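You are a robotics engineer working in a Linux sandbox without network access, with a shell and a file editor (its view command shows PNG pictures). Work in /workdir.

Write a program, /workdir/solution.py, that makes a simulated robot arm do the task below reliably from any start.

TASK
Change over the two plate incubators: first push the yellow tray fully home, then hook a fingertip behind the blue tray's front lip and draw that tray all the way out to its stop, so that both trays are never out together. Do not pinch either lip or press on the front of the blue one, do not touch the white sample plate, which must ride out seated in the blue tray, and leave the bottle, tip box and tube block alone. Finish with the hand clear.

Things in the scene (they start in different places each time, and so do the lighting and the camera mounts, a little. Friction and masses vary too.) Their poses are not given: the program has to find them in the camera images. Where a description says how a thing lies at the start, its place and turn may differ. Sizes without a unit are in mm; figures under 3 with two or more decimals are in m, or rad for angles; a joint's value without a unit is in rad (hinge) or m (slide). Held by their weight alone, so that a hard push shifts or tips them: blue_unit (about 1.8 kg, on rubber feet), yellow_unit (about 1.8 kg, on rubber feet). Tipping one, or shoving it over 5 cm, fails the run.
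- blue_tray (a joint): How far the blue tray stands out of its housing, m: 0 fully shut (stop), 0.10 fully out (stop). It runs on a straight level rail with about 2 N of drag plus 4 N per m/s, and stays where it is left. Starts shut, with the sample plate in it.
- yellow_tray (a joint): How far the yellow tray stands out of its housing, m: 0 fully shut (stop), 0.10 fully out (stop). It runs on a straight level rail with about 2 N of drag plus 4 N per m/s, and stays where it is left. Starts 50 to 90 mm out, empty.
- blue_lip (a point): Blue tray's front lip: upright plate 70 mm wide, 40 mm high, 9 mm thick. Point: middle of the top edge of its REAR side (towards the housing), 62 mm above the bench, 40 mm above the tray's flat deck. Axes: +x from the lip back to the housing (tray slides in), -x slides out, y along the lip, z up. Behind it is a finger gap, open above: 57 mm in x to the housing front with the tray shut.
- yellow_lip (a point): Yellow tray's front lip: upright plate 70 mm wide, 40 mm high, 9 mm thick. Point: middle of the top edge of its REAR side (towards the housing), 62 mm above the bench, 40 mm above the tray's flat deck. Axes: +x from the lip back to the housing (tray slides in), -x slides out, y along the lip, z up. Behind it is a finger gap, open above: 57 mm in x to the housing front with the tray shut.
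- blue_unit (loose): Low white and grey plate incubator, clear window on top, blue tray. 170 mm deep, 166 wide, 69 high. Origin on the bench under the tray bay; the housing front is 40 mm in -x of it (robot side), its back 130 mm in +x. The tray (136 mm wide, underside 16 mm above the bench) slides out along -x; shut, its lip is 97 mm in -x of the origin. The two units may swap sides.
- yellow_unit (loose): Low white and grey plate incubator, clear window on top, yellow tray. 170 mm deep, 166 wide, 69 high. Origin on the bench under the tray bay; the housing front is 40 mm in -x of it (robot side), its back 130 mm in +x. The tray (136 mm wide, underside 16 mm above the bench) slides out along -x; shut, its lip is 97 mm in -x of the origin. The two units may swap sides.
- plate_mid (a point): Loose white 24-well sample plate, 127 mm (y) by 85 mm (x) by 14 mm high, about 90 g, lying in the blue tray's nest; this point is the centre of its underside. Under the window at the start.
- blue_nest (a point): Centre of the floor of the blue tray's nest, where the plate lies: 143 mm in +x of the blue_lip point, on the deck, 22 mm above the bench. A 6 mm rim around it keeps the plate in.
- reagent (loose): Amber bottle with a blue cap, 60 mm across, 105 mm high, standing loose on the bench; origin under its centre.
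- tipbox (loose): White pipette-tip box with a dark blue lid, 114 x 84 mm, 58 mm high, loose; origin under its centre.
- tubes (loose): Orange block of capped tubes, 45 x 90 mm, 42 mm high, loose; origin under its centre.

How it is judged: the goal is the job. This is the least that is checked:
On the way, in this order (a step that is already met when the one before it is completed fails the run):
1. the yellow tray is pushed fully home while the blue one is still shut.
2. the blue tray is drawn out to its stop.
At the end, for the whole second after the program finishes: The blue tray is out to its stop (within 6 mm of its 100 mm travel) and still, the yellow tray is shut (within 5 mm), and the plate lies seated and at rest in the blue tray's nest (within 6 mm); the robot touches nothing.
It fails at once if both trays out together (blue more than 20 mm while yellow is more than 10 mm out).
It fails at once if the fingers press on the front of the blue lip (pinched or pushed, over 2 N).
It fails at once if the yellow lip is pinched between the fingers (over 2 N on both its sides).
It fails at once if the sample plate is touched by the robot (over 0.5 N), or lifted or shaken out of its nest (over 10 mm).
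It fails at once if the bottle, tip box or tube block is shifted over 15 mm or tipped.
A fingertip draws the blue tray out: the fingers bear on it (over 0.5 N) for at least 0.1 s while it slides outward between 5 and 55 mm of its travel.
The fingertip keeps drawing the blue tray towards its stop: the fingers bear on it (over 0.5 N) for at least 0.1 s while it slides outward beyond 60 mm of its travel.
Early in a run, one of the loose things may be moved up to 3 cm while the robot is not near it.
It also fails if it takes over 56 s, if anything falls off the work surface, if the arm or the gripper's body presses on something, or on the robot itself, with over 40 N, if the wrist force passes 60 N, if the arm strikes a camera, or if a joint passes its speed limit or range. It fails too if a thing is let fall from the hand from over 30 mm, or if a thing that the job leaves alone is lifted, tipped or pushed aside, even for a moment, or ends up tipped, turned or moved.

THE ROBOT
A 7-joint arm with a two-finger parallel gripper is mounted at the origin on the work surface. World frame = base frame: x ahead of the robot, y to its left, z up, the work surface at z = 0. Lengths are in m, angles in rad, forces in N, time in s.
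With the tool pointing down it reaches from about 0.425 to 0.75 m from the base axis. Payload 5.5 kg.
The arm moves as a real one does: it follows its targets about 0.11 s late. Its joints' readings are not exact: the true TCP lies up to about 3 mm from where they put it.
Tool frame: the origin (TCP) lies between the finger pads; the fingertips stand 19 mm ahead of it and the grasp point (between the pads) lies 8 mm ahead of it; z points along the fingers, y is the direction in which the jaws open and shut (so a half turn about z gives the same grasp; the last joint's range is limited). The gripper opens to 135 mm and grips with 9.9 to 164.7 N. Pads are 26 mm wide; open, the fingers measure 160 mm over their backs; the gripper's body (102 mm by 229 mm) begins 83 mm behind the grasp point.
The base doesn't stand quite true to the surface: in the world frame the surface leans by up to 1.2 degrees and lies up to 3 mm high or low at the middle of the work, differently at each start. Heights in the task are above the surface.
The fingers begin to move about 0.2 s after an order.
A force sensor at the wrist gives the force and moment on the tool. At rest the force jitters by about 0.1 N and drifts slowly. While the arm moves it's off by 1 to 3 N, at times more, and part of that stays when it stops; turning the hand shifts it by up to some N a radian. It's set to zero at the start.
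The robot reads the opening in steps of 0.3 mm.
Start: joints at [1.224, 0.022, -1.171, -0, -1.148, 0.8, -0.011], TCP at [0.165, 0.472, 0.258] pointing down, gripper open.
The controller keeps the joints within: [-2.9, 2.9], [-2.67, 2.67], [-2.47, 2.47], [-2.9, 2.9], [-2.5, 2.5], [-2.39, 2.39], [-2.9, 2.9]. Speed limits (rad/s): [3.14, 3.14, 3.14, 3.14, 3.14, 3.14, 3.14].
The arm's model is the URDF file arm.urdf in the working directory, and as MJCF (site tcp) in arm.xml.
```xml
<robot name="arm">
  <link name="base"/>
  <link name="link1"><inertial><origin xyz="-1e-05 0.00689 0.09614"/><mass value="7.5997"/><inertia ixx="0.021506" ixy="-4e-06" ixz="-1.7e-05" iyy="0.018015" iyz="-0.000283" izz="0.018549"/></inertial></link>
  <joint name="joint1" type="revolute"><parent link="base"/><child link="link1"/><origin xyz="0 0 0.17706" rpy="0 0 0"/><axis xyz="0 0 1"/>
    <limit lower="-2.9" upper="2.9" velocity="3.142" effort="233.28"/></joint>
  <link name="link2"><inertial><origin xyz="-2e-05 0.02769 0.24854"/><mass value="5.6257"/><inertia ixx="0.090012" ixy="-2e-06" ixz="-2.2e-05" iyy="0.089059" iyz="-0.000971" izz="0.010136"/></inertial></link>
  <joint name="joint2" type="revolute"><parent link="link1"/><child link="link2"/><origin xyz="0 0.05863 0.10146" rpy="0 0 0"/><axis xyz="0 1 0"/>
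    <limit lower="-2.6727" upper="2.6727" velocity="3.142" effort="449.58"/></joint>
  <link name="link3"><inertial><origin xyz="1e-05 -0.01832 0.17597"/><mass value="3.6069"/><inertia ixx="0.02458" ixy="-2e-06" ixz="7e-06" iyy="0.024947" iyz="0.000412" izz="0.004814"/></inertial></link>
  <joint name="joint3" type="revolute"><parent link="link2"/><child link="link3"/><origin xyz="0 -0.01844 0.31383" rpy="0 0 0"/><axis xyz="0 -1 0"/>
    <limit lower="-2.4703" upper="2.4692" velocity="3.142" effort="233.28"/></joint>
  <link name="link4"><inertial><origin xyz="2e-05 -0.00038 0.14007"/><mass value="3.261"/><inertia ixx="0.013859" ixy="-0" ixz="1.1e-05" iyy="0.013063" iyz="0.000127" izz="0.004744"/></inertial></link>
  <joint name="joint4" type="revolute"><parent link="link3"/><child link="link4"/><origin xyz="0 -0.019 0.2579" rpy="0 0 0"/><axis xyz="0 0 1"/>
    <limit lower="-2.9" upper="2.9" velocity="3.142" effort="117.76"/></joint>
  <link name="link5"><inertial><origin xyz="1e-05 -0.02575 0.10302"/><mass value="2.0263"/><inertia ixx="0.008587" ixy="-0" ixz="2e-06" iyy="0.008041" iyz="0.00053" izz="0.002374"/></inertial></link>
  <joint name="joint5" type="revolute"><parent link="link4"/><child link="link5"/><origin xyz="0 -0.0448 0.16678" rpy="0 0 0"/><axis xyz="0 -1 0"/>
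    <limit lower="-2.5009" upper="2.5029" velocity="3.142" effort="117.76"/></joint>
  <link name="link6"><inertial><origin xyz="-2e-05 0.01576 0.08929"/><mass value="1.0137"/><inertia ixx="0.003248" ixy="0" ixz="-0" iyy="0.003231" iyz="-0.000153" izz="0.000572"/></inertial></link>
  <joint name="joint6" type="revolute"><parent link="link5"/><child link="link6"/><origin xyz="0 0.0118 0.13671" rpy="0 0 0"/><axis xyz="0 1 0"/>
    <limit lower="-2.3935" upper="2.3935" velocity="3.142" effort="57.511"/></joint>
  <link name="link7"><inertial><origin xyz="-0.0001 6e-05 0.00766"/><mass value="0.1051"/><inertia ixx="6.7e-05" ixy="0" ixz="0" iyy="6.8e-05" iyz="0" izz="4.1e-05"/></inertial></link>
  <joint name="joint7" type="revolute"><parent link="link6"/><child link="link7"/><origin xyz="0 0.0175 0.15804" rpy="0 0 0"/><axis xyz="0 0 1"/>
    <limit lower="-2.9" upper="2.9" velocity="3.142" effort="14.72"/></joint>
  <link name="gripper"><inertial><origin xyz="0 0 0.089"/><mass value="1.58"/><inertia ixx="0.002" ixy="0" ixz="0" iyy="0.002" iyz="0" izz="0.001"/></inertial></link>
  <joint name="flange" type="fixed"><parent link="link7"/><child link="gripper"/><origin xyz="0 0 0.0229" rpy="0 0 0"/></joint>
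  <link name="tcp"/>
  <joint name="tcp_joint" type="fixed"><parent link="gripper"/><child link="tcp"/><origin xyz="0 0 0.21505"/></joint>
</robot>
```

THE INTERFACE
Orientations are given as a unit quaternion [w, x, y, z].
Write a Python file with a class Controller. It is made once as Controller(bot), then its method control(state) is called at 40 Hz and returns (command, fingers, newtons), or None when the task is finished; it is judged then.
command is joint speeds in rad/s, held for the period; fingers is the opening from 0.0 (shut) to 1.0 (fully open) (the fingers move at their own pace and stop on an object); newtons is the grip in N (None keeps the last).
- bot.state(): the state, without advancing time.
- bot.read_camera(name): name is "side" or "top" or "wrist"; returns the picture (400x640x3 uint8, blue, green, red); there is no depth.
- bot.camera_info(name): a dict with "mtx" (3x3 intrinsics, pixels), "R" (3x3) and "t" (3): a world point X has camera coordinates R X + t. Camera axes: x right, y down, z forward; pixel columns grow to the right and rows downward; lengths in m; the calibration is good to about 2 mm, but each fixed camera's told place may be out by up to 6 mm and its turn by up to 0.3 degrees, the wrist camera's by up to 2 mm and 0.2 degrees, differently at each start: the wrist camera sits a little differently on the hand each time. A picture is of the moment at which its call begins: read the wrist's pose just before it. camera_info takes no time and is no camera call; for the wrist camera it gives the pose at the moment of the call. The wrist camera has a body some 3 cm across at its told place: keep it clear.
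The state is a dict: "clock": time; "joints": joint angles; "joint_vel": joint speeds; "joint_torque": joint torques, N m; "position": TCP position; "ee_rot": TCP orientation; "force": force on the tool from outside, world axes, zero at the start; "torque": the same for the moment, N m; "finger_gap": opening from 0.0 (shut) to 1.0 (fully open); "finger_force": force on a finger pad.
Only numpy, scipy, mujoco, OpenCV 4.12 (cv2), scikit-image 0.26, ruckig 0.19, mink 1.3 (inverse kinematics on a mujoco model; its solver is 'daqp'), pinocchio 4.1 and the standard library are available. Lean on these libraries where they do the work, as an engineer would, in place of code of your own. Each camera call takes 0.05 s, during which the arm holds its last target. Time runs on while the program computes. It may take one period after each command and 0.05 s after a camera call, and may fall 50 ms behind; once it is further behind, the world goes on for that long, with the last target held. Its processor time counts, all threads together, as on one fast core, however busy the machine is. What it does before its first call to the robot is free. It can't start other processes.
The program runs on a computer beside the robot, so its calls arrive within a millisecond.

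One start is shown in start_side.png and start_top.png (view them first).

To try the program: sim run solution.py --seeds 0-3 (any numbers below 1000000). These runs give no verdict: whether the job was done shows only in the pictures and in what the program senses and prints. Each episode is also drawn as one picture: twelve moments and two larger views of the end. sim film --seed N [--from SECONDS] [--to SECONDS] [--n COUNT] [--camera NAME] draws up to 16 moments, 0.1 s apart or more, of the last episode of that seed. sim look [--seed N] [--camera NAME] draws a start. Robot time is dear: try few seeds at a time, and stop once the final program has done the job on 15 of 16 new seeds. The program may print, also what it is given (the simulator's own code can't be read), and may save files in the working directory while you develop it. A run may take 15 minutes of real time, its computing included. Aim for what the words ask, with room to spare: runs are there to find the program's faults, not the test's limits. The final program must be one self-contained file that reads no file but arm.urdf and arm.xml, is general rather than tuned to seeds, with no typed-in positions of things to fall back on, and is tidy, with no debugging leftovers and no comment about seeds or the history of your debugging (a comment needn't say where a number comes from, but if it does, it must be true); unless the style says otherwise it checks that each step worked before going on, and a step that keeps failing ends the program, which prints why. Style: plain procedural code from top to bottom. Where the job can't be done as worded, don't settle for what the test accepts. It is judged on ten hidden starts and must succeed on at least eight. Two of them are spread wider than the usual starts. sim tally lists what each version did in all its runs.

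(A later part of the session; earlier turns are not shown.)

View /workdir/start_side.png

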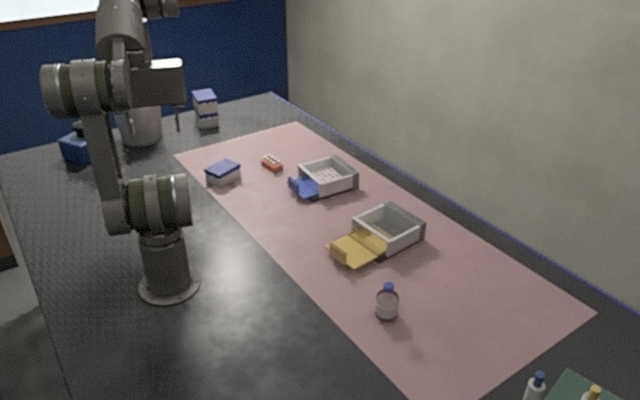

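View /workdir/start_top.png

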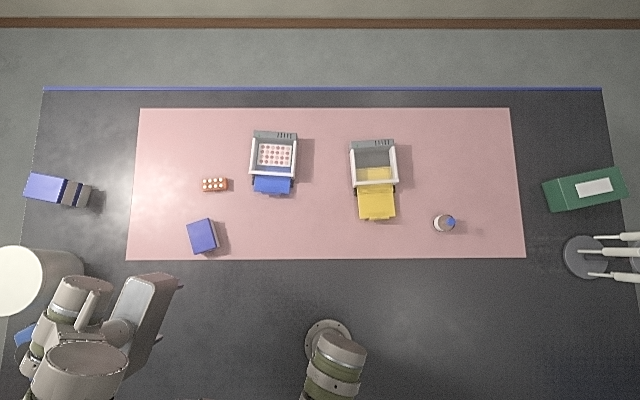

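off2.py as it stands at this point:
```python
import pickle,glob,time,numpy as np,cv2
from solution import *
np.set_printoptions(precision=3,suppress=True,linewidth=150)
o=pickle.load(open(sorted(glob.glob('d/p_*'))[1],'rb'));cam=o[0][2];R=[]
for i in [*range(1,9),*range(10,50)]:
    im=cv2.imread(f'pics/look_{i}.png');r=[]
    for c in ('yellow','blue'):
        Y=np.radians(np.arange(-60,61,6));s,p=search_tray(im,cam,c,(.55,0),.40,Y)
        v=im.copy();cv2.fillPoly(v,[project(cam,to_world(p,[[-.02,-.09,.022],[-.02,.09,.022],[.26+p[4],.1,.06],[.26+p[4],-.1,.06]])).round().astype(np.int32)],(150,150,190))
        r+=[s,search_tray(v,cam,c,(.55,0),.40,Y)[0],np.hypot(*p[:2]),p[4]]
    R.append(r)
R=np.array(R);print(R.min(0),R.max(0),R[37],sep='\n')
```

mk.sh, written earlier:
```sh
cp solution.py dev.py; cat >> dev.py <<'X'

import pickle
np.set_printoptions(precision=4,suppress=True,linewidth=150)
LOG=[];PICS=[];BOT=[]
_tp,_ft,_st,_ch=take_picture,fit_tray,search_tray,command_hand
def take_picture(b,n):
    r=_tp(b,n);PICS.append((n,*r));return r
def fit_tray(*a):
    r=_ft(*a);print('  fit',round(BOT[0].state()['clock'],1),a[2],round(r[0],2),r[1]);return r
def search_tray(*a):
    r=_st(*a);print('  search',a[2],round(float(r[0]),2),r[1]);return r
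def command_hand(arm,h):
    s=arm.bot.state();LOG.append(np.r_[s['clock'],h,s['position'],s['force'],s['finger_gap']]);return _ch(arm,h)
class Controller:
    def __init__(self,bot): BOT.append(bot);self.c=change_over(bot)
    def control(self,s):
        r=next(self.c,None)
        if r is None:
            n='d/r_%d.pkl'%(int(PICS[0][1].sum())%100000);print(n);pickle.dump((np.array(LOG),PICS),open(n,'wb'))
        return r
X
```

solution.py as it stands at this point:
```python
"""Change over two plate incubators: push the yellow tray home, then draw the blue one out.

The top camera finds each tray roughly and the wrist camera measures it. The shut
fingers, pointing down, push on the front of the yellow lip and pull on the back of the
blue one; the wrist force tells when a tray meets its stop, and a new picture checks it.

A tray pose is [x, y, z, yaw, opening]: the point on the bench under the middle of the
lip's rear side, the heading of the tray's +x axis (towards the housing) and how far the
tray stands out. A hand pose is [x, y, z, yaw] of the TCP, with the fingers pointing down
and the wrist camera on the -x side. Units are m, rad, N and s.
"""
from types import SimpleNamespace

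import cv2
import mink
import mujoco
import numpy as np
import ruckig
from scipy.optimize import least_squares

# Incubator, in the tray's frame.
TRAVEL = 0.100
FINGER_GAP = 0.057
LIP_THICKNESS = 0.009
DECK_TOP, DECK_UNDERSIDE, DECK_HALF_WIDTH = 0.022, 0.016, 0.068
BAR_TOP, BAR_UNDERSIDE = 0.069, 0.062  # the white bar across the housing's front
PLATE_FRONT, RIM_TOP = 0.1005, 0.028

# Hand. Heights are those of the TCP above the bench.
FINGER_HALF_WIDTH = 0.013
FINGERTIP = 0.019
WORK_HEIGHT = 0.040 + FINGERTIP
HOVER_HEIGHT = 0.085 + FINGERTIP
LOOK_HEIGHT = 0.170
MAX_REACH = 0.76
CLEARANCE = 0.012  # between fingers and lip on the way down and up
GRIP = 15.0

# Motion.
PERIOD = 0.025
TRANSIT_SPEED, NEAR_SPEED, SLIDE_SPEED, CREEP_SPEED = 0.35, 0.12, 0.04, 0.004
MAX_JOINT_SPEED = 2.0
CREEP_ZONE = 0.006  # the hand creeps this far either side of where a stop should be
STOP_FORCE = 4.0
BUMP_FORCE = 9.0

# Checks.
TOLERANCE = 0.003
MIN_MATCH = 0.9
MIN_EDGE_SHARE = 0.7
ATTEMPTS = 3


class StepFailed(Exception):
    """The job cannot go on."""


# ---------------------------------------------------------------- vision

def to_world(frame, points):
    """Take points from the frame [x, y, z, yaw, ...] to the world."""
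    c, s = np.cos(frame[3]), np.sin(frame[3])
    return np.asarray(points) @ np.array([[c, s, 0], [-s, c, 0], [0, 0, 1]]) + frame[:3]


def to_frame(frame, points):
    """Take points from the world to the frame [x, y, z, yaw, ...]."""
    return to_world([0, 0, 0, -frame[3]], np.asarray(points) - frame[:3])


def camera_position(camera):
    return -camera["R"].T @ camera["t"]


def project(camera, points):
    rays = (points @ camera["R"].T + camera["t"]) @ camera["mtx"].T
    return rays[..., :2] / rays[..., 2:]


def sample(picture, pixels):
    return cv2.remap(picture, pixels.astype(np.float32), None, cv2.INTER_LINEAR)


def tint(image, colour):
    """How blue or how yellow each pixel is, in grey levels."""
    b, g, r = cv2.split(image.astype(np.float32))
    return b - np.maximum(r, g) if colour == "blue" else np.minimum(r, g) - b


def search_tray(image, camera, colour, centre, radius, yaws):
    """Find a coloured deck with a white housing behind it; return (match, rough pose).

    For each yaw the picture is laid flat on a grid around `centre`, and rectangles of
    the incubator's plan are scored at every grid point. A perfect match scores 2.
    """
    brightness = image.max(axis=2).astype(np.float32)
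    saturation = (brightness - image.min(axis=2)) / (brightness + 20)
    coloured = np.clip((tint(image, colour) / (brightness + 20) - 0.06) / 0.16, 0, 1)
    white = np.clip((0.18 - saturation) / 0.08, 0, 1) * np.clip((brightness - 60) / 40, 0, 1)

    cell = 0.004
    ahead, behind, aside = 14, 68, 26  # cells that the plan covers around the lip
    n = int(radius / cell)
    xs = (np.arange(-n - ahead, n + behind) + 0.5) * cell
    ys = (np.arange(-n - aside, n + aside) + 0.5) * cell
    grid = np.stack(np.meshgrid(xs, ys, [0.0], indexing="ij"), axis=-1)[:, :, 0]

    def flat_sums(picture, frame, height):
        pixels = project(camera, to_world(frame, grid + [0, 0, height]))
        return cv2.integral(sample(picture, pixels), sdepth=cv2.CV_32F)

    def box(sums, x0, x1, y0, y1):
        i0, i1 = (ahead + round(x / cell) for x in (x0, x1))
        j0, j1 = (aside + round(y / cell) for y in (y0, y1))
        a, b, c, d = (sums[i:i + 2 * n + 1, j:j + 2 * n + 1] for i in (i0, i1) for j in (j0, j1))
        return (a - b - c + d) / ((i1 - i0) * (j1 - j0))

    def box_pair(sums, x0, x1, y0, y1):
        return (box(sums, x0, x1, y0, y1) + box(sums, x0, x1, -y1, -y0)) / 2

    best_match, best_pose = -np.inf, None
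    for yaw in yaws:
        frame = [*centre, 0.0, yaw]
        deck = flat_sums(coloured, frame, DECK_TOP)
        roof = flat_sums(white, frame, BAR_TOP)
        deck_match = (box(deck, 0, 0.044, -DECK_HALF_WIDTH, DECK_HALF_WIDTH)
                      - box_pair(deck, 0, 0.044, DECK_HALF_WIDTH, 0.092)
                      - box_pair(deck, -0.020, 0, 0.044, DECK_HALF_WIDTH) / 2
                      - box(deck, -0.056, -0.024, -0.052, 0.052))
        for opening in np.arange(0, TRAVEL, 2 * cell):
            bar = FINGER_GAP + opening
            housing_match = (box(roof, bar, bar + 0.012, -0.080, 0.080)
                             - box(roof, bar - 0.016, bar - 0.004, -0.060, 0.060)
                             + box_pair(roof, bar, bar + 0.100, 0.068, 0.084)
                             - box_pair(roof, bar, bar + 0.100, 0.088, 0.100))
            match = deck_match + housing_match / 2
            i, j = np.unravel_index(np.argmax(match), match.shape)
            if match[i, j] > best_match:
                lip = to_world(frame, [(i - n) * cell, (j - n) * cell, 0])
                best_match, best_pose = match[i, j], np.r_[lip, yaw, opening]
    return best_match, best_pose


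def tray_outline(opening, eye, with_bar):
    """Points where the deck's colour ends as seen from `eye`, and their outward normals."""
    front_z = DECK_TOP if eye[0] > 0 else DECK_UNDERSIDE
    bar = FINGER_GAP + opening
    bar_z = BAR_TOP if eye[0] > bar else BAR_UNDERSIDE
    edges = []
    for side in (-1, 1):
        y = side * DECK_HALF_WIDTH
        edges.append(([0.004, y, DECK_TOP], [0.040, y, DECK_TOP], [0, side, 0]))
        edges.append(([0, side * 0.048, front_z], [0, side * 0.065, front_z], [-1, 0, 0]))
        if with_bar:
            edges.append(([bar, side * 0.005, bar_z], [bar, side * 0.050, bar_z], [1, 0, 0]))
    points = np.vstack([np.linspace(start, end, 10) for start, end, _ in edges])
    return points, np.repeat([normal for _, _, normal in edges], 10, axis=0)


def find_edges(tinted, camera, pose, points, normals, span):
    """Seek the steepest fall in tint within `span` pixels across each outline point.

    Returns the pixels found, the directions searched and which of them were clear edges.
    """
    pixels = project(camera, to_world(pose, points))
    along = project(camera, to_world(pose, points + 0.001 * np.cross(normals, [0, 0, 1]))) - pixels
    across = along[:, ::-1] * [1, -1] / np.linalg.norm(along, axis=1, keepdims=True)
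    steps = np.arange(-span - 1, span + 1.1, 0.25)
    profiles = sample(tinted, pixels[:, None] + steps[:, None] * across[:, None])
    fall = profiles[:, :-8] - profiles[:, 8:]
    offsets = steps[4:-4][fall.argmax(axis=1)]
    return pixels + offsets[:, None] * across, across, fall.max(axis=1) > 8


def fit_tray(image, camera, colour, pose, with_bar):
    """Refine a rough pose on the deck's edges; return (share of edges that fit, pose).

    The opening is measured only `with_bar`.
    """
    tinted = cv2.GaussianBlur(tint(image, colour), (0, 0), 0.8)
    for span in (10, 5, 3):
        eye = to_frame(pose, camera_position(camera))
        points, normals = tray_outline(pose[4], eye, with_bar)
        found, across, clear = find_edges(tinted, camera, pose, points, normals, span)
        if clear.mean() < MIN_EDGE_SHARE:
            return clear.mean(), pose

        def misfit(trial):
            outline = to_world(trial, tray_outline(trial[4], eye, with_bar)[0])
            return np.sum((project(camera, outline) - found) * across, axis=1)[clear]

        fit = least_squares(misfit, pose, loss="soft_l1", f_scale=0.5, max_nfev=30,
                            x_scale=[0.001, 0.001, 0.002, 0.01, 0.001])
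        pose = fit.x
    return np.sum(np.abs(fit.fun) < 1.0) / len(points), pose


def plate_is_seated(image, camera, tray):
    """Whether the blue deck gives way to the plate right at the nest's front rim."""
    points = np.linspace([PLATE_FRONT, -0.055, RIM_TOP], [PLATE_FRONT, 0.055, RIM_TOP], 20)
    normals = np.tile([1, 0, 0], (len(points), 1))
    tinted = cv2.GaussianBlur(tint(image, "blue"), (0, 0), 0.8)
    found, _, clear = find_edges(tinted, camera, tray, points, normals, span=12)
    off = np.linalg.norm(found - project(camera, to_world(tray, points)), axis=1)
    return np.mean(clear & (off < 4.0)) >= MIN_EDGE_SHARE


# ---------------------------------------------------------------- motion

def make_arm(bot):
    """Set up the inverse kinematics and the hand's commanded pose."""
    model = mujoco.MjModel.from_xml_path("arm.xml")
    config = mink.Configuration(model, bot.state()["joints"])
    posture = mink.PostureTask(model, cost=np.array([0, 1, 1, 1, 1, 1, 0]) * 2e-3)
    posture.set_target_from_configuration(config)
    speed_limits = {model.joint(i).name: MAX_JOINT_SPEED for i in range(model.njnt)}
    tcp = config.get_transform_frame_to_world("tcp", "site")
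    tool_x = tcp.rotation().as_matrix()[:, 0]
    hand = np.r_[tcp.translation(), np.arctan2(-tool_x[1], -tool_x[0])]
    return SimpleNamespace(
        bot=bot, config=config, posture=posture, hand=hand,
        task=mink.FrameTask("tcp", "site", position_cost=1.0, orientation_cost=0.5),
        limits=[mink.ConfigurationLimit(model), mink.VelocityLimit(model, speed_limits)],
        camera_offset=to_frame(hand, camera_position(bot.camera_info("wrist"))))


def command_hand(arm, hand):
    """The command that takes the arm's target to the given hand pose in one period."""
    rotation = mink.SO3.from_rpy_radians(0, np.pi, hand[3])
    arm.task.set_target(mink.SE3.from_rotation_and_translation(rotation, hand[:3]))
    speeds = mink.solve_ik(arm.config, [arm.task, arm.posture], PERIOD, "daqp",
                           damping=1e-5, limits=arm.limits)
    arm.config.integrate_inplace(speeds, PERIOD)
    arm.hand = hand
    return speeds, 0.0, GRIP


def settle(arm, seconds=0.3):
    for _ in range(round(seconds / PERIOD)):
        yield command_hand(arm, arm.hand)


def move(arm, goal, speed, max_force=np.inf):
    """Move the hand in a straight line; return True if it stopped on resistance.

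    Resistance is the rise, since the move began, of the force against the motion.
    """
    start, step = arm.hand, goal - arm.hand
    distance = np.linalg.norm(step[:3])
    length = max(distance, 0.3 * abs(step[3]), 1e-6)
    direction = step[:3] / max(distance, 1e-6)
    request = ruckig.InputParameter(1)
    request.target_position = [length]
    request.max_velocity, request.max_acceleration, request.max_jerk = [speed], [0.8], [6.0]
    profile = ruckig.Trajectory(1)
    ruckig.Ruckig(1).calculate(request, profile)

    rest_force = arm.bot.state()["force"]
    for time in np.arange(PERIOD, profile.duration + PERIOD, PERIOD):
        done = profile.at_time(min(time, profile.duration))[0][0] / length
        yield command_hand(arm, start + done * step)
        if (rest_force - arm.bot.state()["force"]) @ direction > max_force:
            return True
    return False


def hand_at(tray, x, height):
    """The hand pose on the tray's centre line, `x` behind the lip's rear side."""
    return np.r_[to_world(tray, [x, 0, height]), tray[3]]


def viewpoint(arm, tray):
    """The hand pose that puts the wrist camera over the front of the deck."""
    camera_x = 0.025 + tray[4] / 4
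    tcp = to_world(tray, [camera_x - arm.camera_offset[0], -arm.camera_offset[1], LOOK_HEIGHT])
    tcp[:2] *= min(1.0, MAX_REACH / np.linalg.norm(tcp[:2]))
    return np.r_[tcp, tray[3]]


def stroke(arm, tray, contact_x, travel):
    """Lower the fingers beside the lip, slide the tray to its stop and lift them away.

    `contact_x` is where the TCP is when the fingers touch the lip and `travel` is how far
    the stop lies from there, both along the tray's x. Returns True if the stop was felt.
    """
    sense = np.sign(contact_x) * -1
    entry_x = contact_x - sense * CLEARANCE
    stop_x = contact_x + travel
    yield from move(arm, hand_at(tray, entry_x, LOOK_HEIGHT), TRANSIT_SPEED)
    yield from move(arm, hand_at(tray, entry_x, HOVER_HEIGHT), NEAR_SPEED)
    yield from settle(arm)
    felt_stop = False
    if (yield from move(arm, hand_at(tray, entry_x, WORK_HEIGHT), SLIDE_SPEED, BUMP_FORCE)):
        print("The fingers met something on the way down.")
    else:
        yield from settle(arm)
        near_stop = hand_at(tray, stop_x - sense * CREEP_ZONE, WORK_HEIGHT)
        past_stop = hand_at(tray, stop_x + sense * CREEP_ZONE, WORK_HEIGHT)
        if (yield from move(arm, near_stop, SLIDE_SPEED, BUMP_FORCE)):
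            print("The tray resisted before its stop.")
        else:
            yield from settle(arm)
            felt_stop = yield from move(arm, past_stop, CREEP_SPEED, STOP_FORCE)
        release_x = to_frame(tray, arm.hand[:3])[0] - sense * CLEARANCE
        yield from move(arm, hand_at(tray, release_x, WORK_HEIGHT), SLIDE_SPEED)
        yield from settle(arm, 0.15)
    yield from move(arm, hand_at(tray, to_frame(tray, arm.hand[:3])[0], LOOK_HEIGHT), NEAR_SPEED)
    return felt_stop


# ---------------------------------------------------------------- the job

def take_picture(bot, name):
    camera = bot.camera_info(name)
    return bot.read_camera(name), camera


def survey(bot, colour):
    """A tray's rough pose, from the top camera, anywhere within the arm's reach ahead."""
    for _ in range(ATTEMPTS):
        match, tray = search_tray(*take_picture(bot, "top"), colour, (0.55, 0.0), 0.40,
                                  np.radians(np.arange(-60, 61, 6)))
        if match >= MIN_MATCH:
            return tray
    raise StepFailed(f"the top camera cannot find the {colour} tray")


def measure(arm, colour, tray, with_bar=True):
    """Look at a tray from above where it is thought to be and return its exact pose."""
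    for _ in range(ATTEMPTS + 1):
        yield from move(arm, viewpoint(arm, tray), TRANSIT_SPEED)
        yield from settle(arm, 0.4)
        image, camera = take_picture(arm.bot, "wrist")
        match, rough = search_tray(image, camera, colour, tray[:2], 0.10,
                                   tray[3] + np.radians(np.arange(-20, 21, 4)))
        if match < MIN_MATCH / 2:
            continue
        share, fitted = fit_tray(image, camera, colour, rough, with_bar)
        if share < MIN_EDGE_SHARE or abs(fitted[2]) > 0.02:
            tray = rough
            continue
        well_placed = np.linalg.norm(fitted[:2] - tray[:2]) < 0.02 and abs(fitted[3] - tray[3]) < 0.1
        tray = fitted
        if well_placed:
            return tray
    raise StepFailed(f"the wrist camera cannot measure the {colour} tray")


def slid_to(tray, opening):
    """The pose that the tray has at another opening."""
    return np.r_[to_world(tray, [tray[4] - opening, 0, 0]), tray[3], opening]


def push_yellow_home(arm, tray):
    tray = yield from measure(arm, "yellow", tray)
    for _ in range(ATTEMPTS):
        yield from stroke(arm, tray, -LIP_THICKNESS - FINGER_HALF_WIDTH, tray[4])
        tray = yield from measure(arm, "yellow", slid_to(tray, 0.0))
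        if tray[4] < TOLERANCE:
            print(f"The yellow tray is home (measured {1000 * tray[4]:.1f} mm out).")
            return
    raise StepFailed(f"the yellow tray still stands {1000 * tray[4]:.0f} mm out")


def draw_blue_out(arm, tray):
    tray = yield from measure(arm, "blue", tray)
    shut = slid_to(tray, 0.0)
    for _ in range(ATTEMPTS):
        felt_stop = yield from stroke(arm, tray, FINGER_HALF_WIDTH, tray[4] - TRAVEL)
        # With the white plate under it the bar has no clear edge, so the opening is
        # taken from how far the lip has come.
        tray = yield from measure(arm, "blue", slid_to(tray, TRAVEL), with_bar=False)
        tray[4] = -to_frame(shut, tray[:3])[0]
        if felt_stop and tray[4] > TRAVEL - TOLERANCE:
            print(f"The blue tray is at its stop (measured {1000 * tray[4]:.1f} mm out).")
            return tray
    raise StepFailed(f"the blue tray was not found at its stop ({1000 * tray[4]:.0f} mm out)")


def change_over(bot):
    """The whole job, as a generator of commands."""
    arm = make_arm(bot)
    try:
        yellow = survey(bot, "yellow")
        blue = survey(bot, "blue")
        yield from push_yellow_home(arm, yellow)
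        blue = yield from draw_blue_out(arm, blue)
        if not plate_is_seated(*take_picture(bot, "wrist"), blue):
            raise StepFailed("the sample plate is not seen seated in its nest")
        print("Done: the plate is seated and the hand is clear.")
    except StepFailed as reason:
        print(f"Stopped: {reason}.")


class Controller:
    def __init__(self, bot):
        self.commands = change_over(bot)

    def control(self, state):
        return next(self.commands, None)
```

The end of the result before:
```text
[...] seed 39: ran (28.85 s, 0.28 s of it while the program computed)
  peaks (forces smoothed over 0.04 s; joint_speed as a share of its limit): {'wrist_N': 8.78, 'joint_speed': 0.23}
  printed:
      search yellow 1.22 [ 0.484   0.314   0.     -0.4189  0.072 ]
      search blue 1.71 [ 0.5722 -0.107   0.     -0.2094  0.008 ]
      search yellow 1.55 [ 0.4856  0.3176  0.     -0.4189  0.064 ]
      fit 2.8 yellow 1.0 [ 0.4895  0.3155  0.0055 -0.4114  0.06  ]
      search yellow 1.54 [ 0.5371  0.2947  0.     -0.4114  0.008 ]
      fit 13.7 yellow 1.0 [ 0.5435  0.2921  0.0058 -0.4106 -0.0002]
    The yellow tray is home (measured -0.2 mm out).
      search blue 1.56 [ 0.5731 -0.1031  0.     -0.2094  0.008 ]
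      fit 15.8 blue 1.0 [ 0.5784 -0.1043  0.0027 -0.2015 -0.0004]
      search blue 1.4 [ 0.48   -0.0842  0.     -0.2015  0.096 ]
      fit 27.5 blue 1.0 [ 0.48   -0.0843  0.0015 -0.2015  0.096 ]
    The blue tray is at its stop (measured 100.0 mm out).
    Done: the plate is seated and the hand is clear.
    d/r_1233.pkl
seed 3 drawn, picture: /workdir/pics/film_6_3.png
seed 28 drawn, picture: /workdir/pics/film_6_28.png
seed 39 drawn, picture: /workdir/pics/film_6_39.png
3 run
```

```bash
cd /workdir; cat > pl.py <<'E'
import pickle,sys,numpy as np,cv2
rows=[];P=[]
for f in sys.argv[1:]:
    L,pics=pickle.load(open(f,'rb'));im=np.full((360,1900,3),255,np.uint8);t=L[:,0]*46
    fx=L[:,8]*np.cos(L[:,4])+L[:,9]*np.sin(L[:,4]);fy=-L[:,8]*np.sin(L[:,4])+L[:,9]*np.cos(L[:,4])
    for k in range(-10,11,2): cv2.line(im,(0,180-k*16),(1900,180-k*16),(220,220,220) if k else (0,0,0))
    for y,c in((fx*16,(0,0,255)),(fy*16,(0,160,0)),(L[:,10]*16,(255,0,0)),(L[:,3]*1000-150,(120,120,120))): cv2.polylines(im,[np.c_[t,180-y].astype(np.int32)],False,c)
    rows.append(im);P.append(np.hstack([p[1][:300,100:540] for p in pics[2:6]]))
cv2.imwrite('m.png',np.vstack(rows));cv2.imwrite('m0.png',np.vstack(P))
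E
python3 pl.py d/r_94639.pkl d/r_56535.pkl d/r_1233.pkl
```

View /workdir/m.png

View /workdir/m0.png

View /workdir/pics/film_6_3.png

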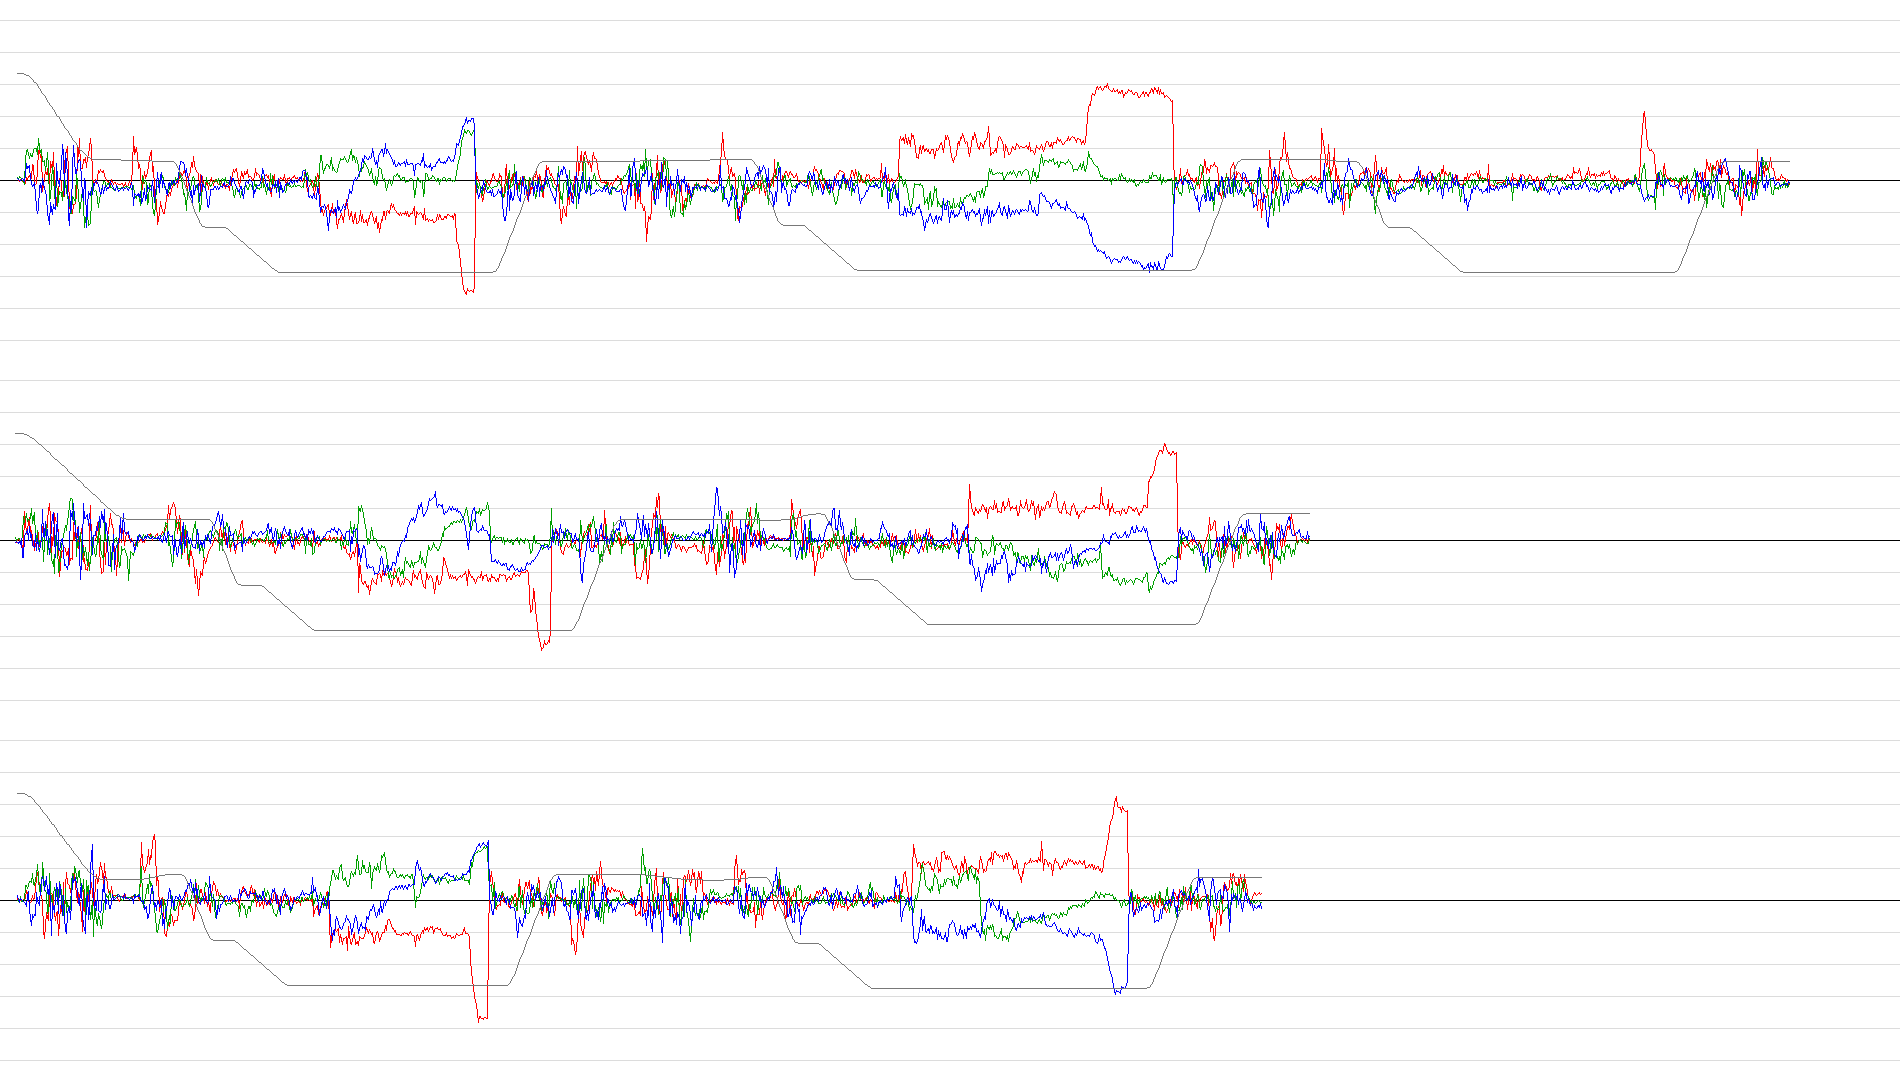

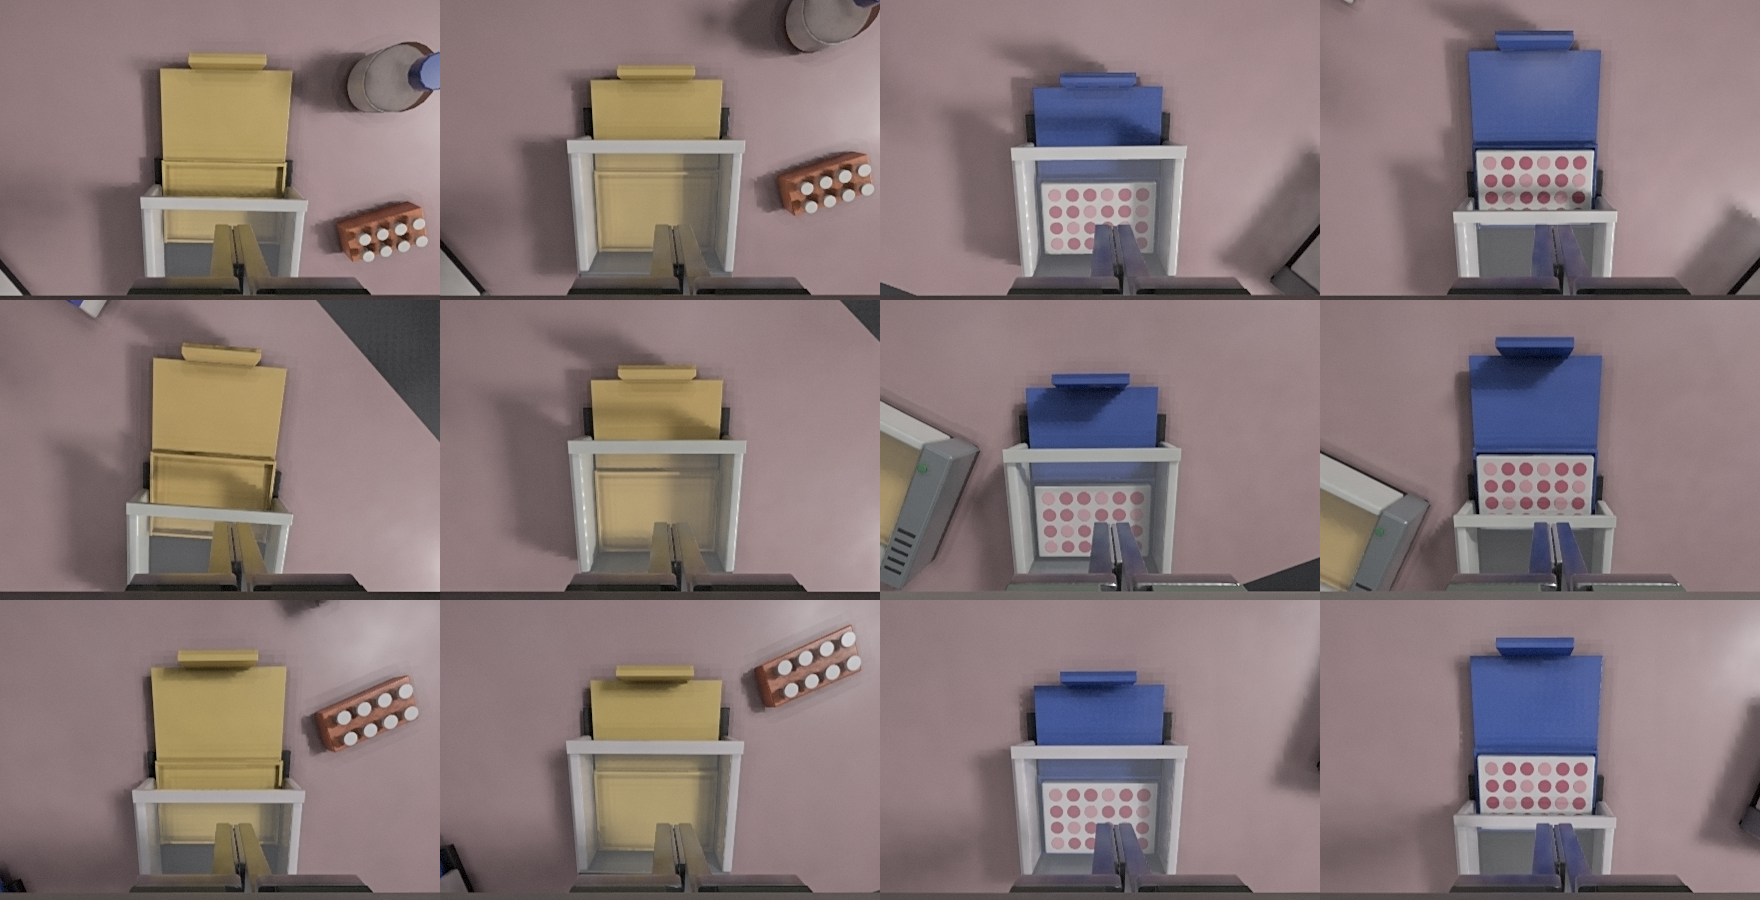

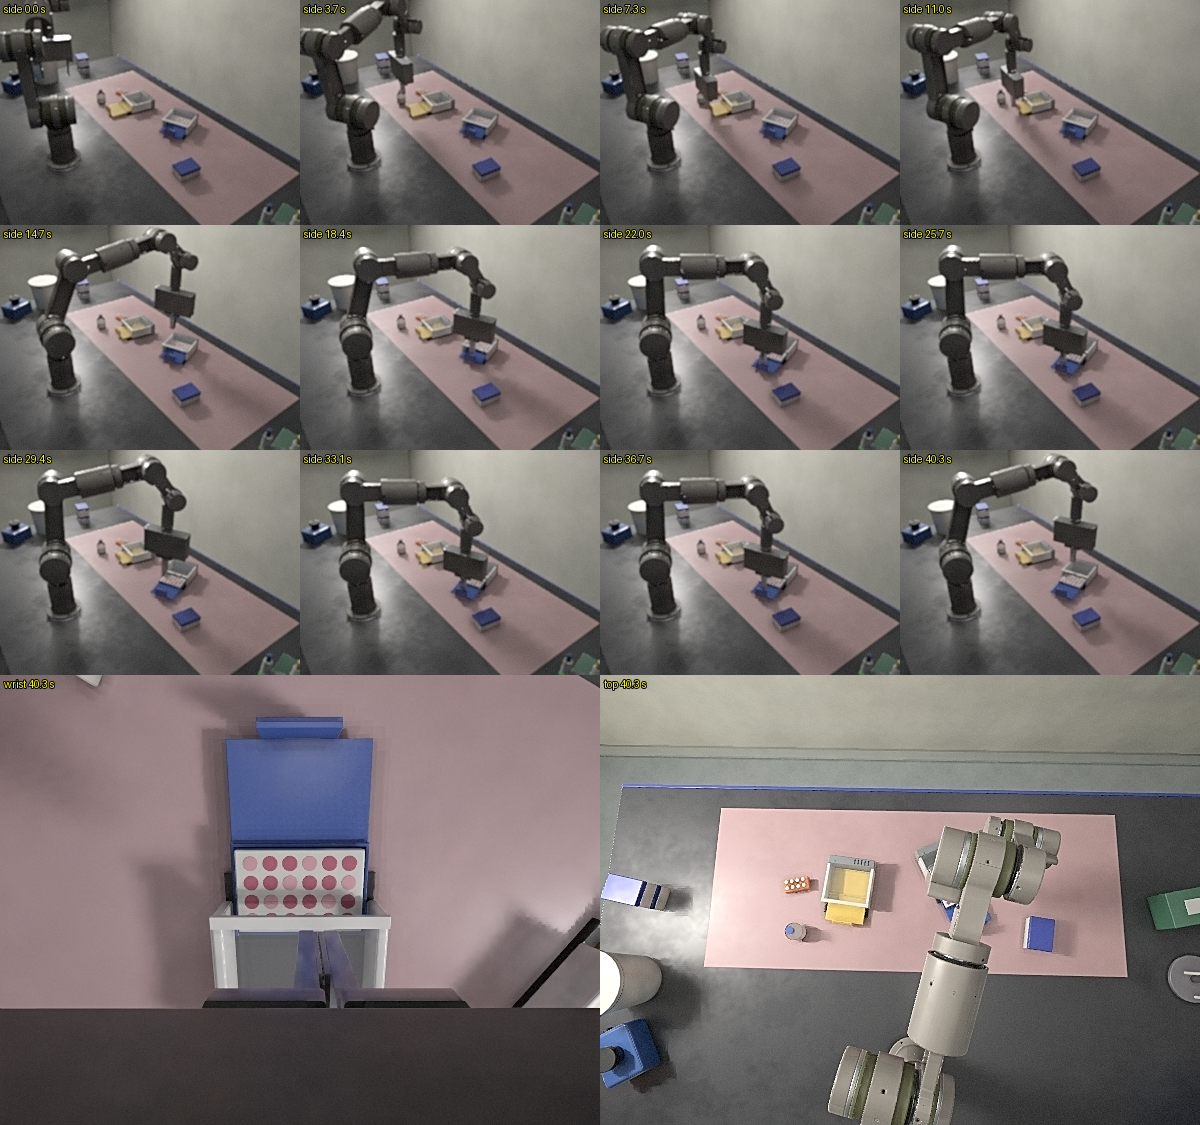

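```bash
cd /workdir; python3 - <<'E'
import pickle,numpy as np
from solution import *
T={'94639':([0.401,0.2644,-0.0013,-0.1213,0.0689],[0.5586,-0.1607,0.0006,0.4275,-0.0005]),'56535':([0.4116,-0.2429,0.0005,0.6587,0.0839],[0.5943,0.1608,0.006,-0.4099,-0.0001]),'1233':([0.4895,0.3155,0.0055,-0.4114,0.06],[0.5784,-0.1043,0.0027,-0.2015,-0.0004])}
for k,v in T.items():
    L,_=pickle.load(open(f'd/r_{k}.pkl','rb'))
    for p,sg in zip(v,(1,-1)):
        p=np.array(p);m=(abs(L[:,4]-p[3])<.002)&(L[:,7]<.07);l=L[m];x=to_frame(p,l[:,5:8])[:,0];f=-sg*(l[:,8]*np.cos(p[3])+l[:,9]*np.sin(p[3]))
        fs=np.convolve(f,np.ones(4)/4,'same');i=np.argmax(fs>1.4);j=np.argmax(fs>3.6)
        print(k,sg,'touch %.4f stop %.4f'%(x[i],x[j]-(p[4] if sg>0 else p[4]-.1)),'drag %.2f max %.2f'%(np.median(f[i:j]),fs[i:j-6].max()),np.round(f[j-3:j+8],1))
E
```

```text
94639 1 touch -0.0193 stop -0.0237 drag 2.21 max 2.86 [2.1 2.2 3.8 4.1 4.6 5.1 5.7 6.3 6.7 6.9 7.2]
94639 -1 touch 0.0115 stop 0.0138 drag 2.19 max 2.76 [2.2 2.4 3.9 4.6 4.7 4.7 5.2 5.4 5.3 5.5 5.7]
56535 1 touch -0.0190 stop -0.0220 drag 2.34 max 3.02 [1.9 2.1 3.6 4.5 4.3 3.  3.4 4.4 4.9 5.4 6. ]
56535 -1 touch 0.0146 stop 0.0147 drag 1.97 max 2.89 [2.  3.7 3.7 3.9 3.9 4.2 4.4 4.8 5.1 5.2 5.4]
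1233 1 touch -0.0198 stop -0.0225 drag 2.13 max 2.73 [2.2 2.3 3.8 4.4 5.  5.4 6.1 6.5 7.  7.6 7.3]
1233 -1 touch 0.0133 stop 0.0140 drag 2.28 max 2.95 [2.8 3.3 3.6 3.9 4.4 4.8 5.1 5.5 6.  6.3 6.4]
```

```bash
cd /workdir; python3 - <<'E'
s=open('solution.py').read()
def rep(a,b):
    global s
    assert s.count(a)==1,a
    s=s.replace(a,b)
rep("from types import SimpleNamespace","from collections import deque\nfrom types import SimpleNamespace")
rep("""STOP_FORCE = 4.0
BUMP_FORCE = 9.0
""","""
# Forces. A unit slides on its feet at little more than 5 N, so the limits are low.
DRAG = 2.0
STOP_FORCE = 1.5  # on top of the drag
JAM_FORCE = 4.8
BUMP_FORCE = 6.0
""")
rep("MIN_MATCH = 0.9\n","MIN_MATCH = 0.5\n")
rep("ATTEMPTS = 3\n","ATTEMPTS = 3\nLAST_STROKE_TIME = 42.0  # a stroke begun later would not be checked in time\n")
rep("match = deck_match + housing_match / 2","match = deck_match * (1 + housing_match / 2)")
rep("if match < MIN_MATCH / 2:","if match < MIN_MATCH:")
rep("bot=bot, config=config, posture=posture, hand=hand,","bot=bot, config=config, posture=posture, hand=hand,\n        forces=deque([bot.state()[\"force\"]], maxlen=3),")
rep('''def settle(arm, seconds=0.3):
    for _ in range(round(seconds / PERIOD)):
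        yield command_hand(arm, arm.hand)
''','''def tick(arm, hand):
    """Spend one period going to the given hand pose, then read the wrist force."""
    yield command_hand(arm, hand)
    arm.forces.append(arm.bot.state()["force"])


def wrist_force(arm):
    return np.mean(arm.forces, axis=0)


def settle(arm, seconds=0.3):
    for _ in range(round(seconds / PERIOD)):
        yield from tick(arm, arm.hand)
''')
rep('''rest_force = arm.bot.state()["force"]''','rest_force = wrist_force(arm)')
rep('''        yield command_hand(arm, start + done * step)
        if (rest_force - arm.bot.state()["force"]) @ direction''','''        yield from tick(arm, start + done * step)
        if (rest_force - wrist_force(arm)) @ direction''')
a=s.index("def stroke(");b=s.index("# ---------------------------------------------------------------- the job")
s=s[:a]+'''def slide(arm, tray, stop_x, sense):
    """Run the lowered fingers along the rail, creeping at the end, until the stop is felt."""
    near_stop = hand_at(tray, stop_x - sense * CREEP_ZONE, WORK_HEIGHT)
    past_stop = hand_at(tray, stop_x + sense * CREEP_ZONE, WORK_HEIGHT)
    free_force = wrist_force(arm)
    if (yield from move(arm, near_stop, SLIDE_SPEED, JAM_FORCE)):
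        print("The tray resisted before its stop.")
        return
    yield from settle(arm)
    direction = sense * np.array([np.cos(tray[3]), np.sin(tray[3]), 0])
    drag_to_come = np.clip(DRAG - (free_force - wrist_force(arm)) @ direction, 0, DRAG)
    if not (yield from move(arm, past_stop, CREEP_SPEED, drag_to_come + STOP_FORCE)):
        print("The stop was not felt.")


def stroke(arm, tray, opening):
    """Lower the fingers beside the lip, slide the tray to an end stop and lift them away.

    The fingers push on the lip's front to shut the tray and pull on its back to open it.
    """
    if arm.bot.state()["clock"] > LAST_STROKE_TIME:
        raise StepFailed("there is no time left for another try")
    if opening == 0:
        sense, contact_x = 1, -LIP_THICKNESS - FINGER_HALF_WIDTH
    else:
        sense, contact_x = -1, FINGER_HALF_WIDTH
    entry_x = contact_x - sense * CLEARANCE
    yield from move(arm, hand_at(tray, entry_x, LOOK_HEIGHT), TRANSIT_SPEED)
    yield from move(arm, hand_at(tray, entry_x, HOVER_HEIGHT), NEAR_SPEED)
    yield from settle(arm)
    if (yield from move(arm, hand_at(tray, entry_x, WORK_HEIGHT), SLIDE_SPEED, BUMP_FORCE)):
        print("The fingers met something on the way down.")
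        exit_x = entry_x
    else:
        yield from settle(arm)
        yield from slide(arm, tray, contact_x + tray[4] - opening, sense)
        exit_x = to_frame(tray, arm.hand[:3])[0] - sense * CLEARANCE
        yield from move(arm, hand_at(tray, exit_x, WORK_HEIGHT), SLIDE_SPEED, BUMP_FORCE)
        yield from settle(arm, 0.15)
    yield from move(arm, hand_at(tray, exit_x, LOOK_HEIGHT), NEAR_SPEED)


'''+s[b:]
rep("stroke(arm, tray, -LIP_THICKNESS - FINGER_HALF_WIDTH, tray[4])","stroke(arm, tray, 0.0)")
rep("felt_stop = yield from stroke(arm, tray, FINGER_HALF_WIDTH, tray[4] - TRAVEL)","yield from stroke(arm, tray, TRAVEL)")
rep("if felt_stop and tray[4] >","if tray[4] >")
open('solution.py','w').write(s)
E
python3 off2.py; sh mk.sh; sim run dev.py --seeds 3,11,24,35,41
```

```text
[0.929 0.044 0.445 0.064 1.249 0.789 0.506 0.   ]
[1.277 0.311 0.599 0.096 1.576 1.064 0.671 0.008]
[1.099 0.122 0.59  0.072 1.499 0.844 0.587 0.008]
seed 3: ran (28.27 s, 0.33 s of it while the program computed)
  peaks (forces smoothed over 0.04 s; joint_speed as a share of its limit): {'wrist_N': 6.66, 'joint_speed': 0.34}
  printed:
      search yellow 1.11 [ 0.3917  0.2539  0.     -0.1047  0.08  ]
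      search blue 1.49 [ 0.555  -0.1685  0.      0.4189  0.008 ]
      search yellow 1.52 [ 0.3965  0.2615  0.     -0.1047  0.072 ]
      fit 2.7 yellow 0.97 [ 0.4011  0.2645 -0.0009 -0.1216  0.0687]
      search yellow 1.57 [ 0.4613  0.2571  0.     -0.1216  0.008 ]
      fit 13.4 yellow 1.0 [ 0.468   0.2568  0.     -0.1238 -0.0002]
    The yellow tray is home (measured -0.2 mm out).
      search blue 1.53 [ 0.5607 -0.1616  0.      0.4189  0.    ]
      fit 15.5 blue 1.0 [ 0.5586 -0.1607  0.0002  0.4302 -0.0005]
      search blue 1.37 [ 0.4673 -0.2026  0.      0.4302  0.096 ]
      fit 26.9 blue 1.0 [ 0.4686 -0.2026 -0.0013  0.4304  0.096 ]
    The blue tray is at its stop (measured 98.8 mm out).
    Stopped: the sample plate is not seen seated in its nest.
    d/r_94639.pkl
seed 11: ran (30.07 s, 0.27 s of it while the program computed)
  peaks (forces smoothed over 0.04 s; joint_speed as a share of its limit): {'wrist_N': 6.34, 'joint_speed': 0.29}
  printed:
      search yellow 1.18 [ 0.446  -0.1568  0.     -0.6283  0.088 ]
      search blue 1.47 [ 0.572   0.1868  0.     -0.6283  0.008 ]
      search yellow 1.48 [ 0.4604 -0.1574  0.     -0.6283  0.08  ]
      fit 3.7 yellow 1.0 [ 0.4643 -0.156  -0.0004 -0.6629  0.0769]
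      search yellow 1.56 [ 0.5249 -0.2033  0.     -0.6629  0.    ]
      fit 14.6 yellow 1.0 [ 0.5248 -0.2027  0.0001 -0.6633 -0.    ]
    The yellow tray is home (measured -0.0 mm out).
      search blue 1.59 [ 0.5884  0.1939  0.     -0.6981  0.    ]
      fit 16.7 blue 1.0 [ 0.5894  0.1935 -0.0001 -0.6927 -0.0001]
      search blue 1.46 [ 0.5124  0.2575  0.     -0.6927  0.096 ]
      fit 28.7 blue 1.0 [ 0.5126  0.2569 -0.0009 -0.6927  0.096 ]
    The blue tray is at its stop (measured 99.5 mm out).
    Done: the plate is seated and the hand is clear.
    d/r_97115.pkl
seed 24: ran (29.03 s, 0.23 s of it while the program computed)
  peaks (forces smoothed over 0.04 s; joint_speed as a share of its limit): {'wrist_N': 6.51, 'joint_speed': 0.24}
  printed:
      search yellow 1.15 [ 0.4338  0.3154  0.     -0.3142  0.096 ]
      search blue 1.54 [ 0.5521 -0.0863  0.     -0.2094  0.008 ]
      search yellow 1.4 [ 0.4363  0.3103  0.     -0.3142  0.096 ]
      fit 2.7 yellow 1.0 [ 0.442   0.3087  0.0041 -0.3069  0.0892]
      search yellow 1.49 [ 0.5194  0.2842  0.     -0.3069  0.008 ]
      fit 14.4 yellow 1.0 [ 0.5261  0.2823  0.0052 -0.3075 -0.0003]
    The yellow tray is home (measured -0.3 mm out).
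      search blue 1.52 [ 0.5552 -0.0911  0.     -0.2094  0.008 ]
      fit 16.4 blue 1.0 [ 0.5605 -0.0939  0.001  -0.1839 -0.0002]
      search blue 1.41 [ 0.462  -0.0756  0.     -0.1839  0.04  ]
      fit 27.7 blue 1.0 [ 0.4625 -0.0761  0.0009 -0.1767  0.04  ]
    The blue tray is at its stop (measured 99.4 mm out).
    Stopped: the sample plate is not seen seated in its nest.
    d/r_6990.pkl
seed 35: ran (29.29 s, 0.24 s of it while the program computed)
  peaks (forces smoothed over 0.04 s; joint_speed as a share of its limit): {'wrist_N': 6.61, 'joint_speed': 0.28}
  printed:
      search yellow 1.1 [0.4338 0.1234 0.     0.4189 0.096 ]
      search blue 1.41 [ 0.5272 -0.3312  0.      0.3142  0.008 ]
      search yellow 1.39 [0.4334 0.136  0.     0.3491 0.096 ]
      fit 2.8 yellow 1.0 [0.4362 0.1379 0.0008 0.3592 0.091 ]
      search yellow 1.46 [0.5139 0.1671 0.     0.3592 0.008 ]
      fit 13.7 yellow 1.0 [0.5193 0.1694 0.0015 0.3608 0.0005]
    The yellow tray is home (measured 0.5 mm out).
      search blue 1.55 [ 0.534  -0.3254  0.      0.2443  0.    ]
      fit 16.2 blue 1.0 [ 0.5342 -0.3256 -0.0006  0.2633  0.0003]
      search blue 1.24 [ 0.4379 -0.3516  0.      0.2633  0.04  ]
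      fit 27.9 blue 1.0 [ 0.4384 -0.3519  0.0001  0.2592  0.04  ]
    The blue tray is at its stop (measured 99.6 mm out).
    Done: the plate is seated and the hand is clear.
    d/r_98954.pkl
seed 41: ran (29.95 s, 0.28 s of it while the program computed)
  peaks (forces smoothed over 0.04 s; joint_speed as a share of its limit): {'wrist_N': 6.19, 'joint_speed': 0.32}
  printed:
      search yellow 1.12 [ 0.5092 -0.1917  0.     -0.2094  0.08  ]
      search blue 1.59 [0.6145 0.1902 0.     0.6283 0.    ]
      search yellow 1.4 [ 0.5171 -0.1934  0.     -0.2094  0.072 ]
      fit 3.8 yellow 1.0 [ 0.5218 -0.1938  0.0078 -0.2147  0.0649]
      search yellow 1.39 [ 0.5774 -0.206   0.     -0.2147  0.008 ]
      fit 14.7 yellow 1.0 [ 0.5841 -0.2071  0.0092 -0.214  -0.0004]
    The yellow tray is home (measured -0.4 mm out).
      search blue 1.4 [0.6136 0.1847 0.     0.6283 0.008 ]
      fit 17.1 blue 1.0 [0.6158 0.1883 0.0044 0.5712 0.0005]
      search blue 1.31 [0.5322 0.1345 0.     0.5712 0.04  ]
      fit 28.6 blue 1.0 [0.5321 0.1342 0.005  0.5671 0.04  ]
    The blue tray is at its stop (measured 100.2 mm out).
    Done: the plate is seated and the hand is clear.
    d/r_85345.pkl
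seed 3 drawn, picture: /workdir/pics/film_11_3.png
seed 11 drawn, picture: /workdir/pics/film_11_11.png
seed 24 drawn, picture: /workdir/pics/film_11_24.png
seed 35 drawn, picture: /workdir/pics/film_11_35.png
seed 41 drawn, picture: /workdir/pics/film_11_41.png
5 run
```

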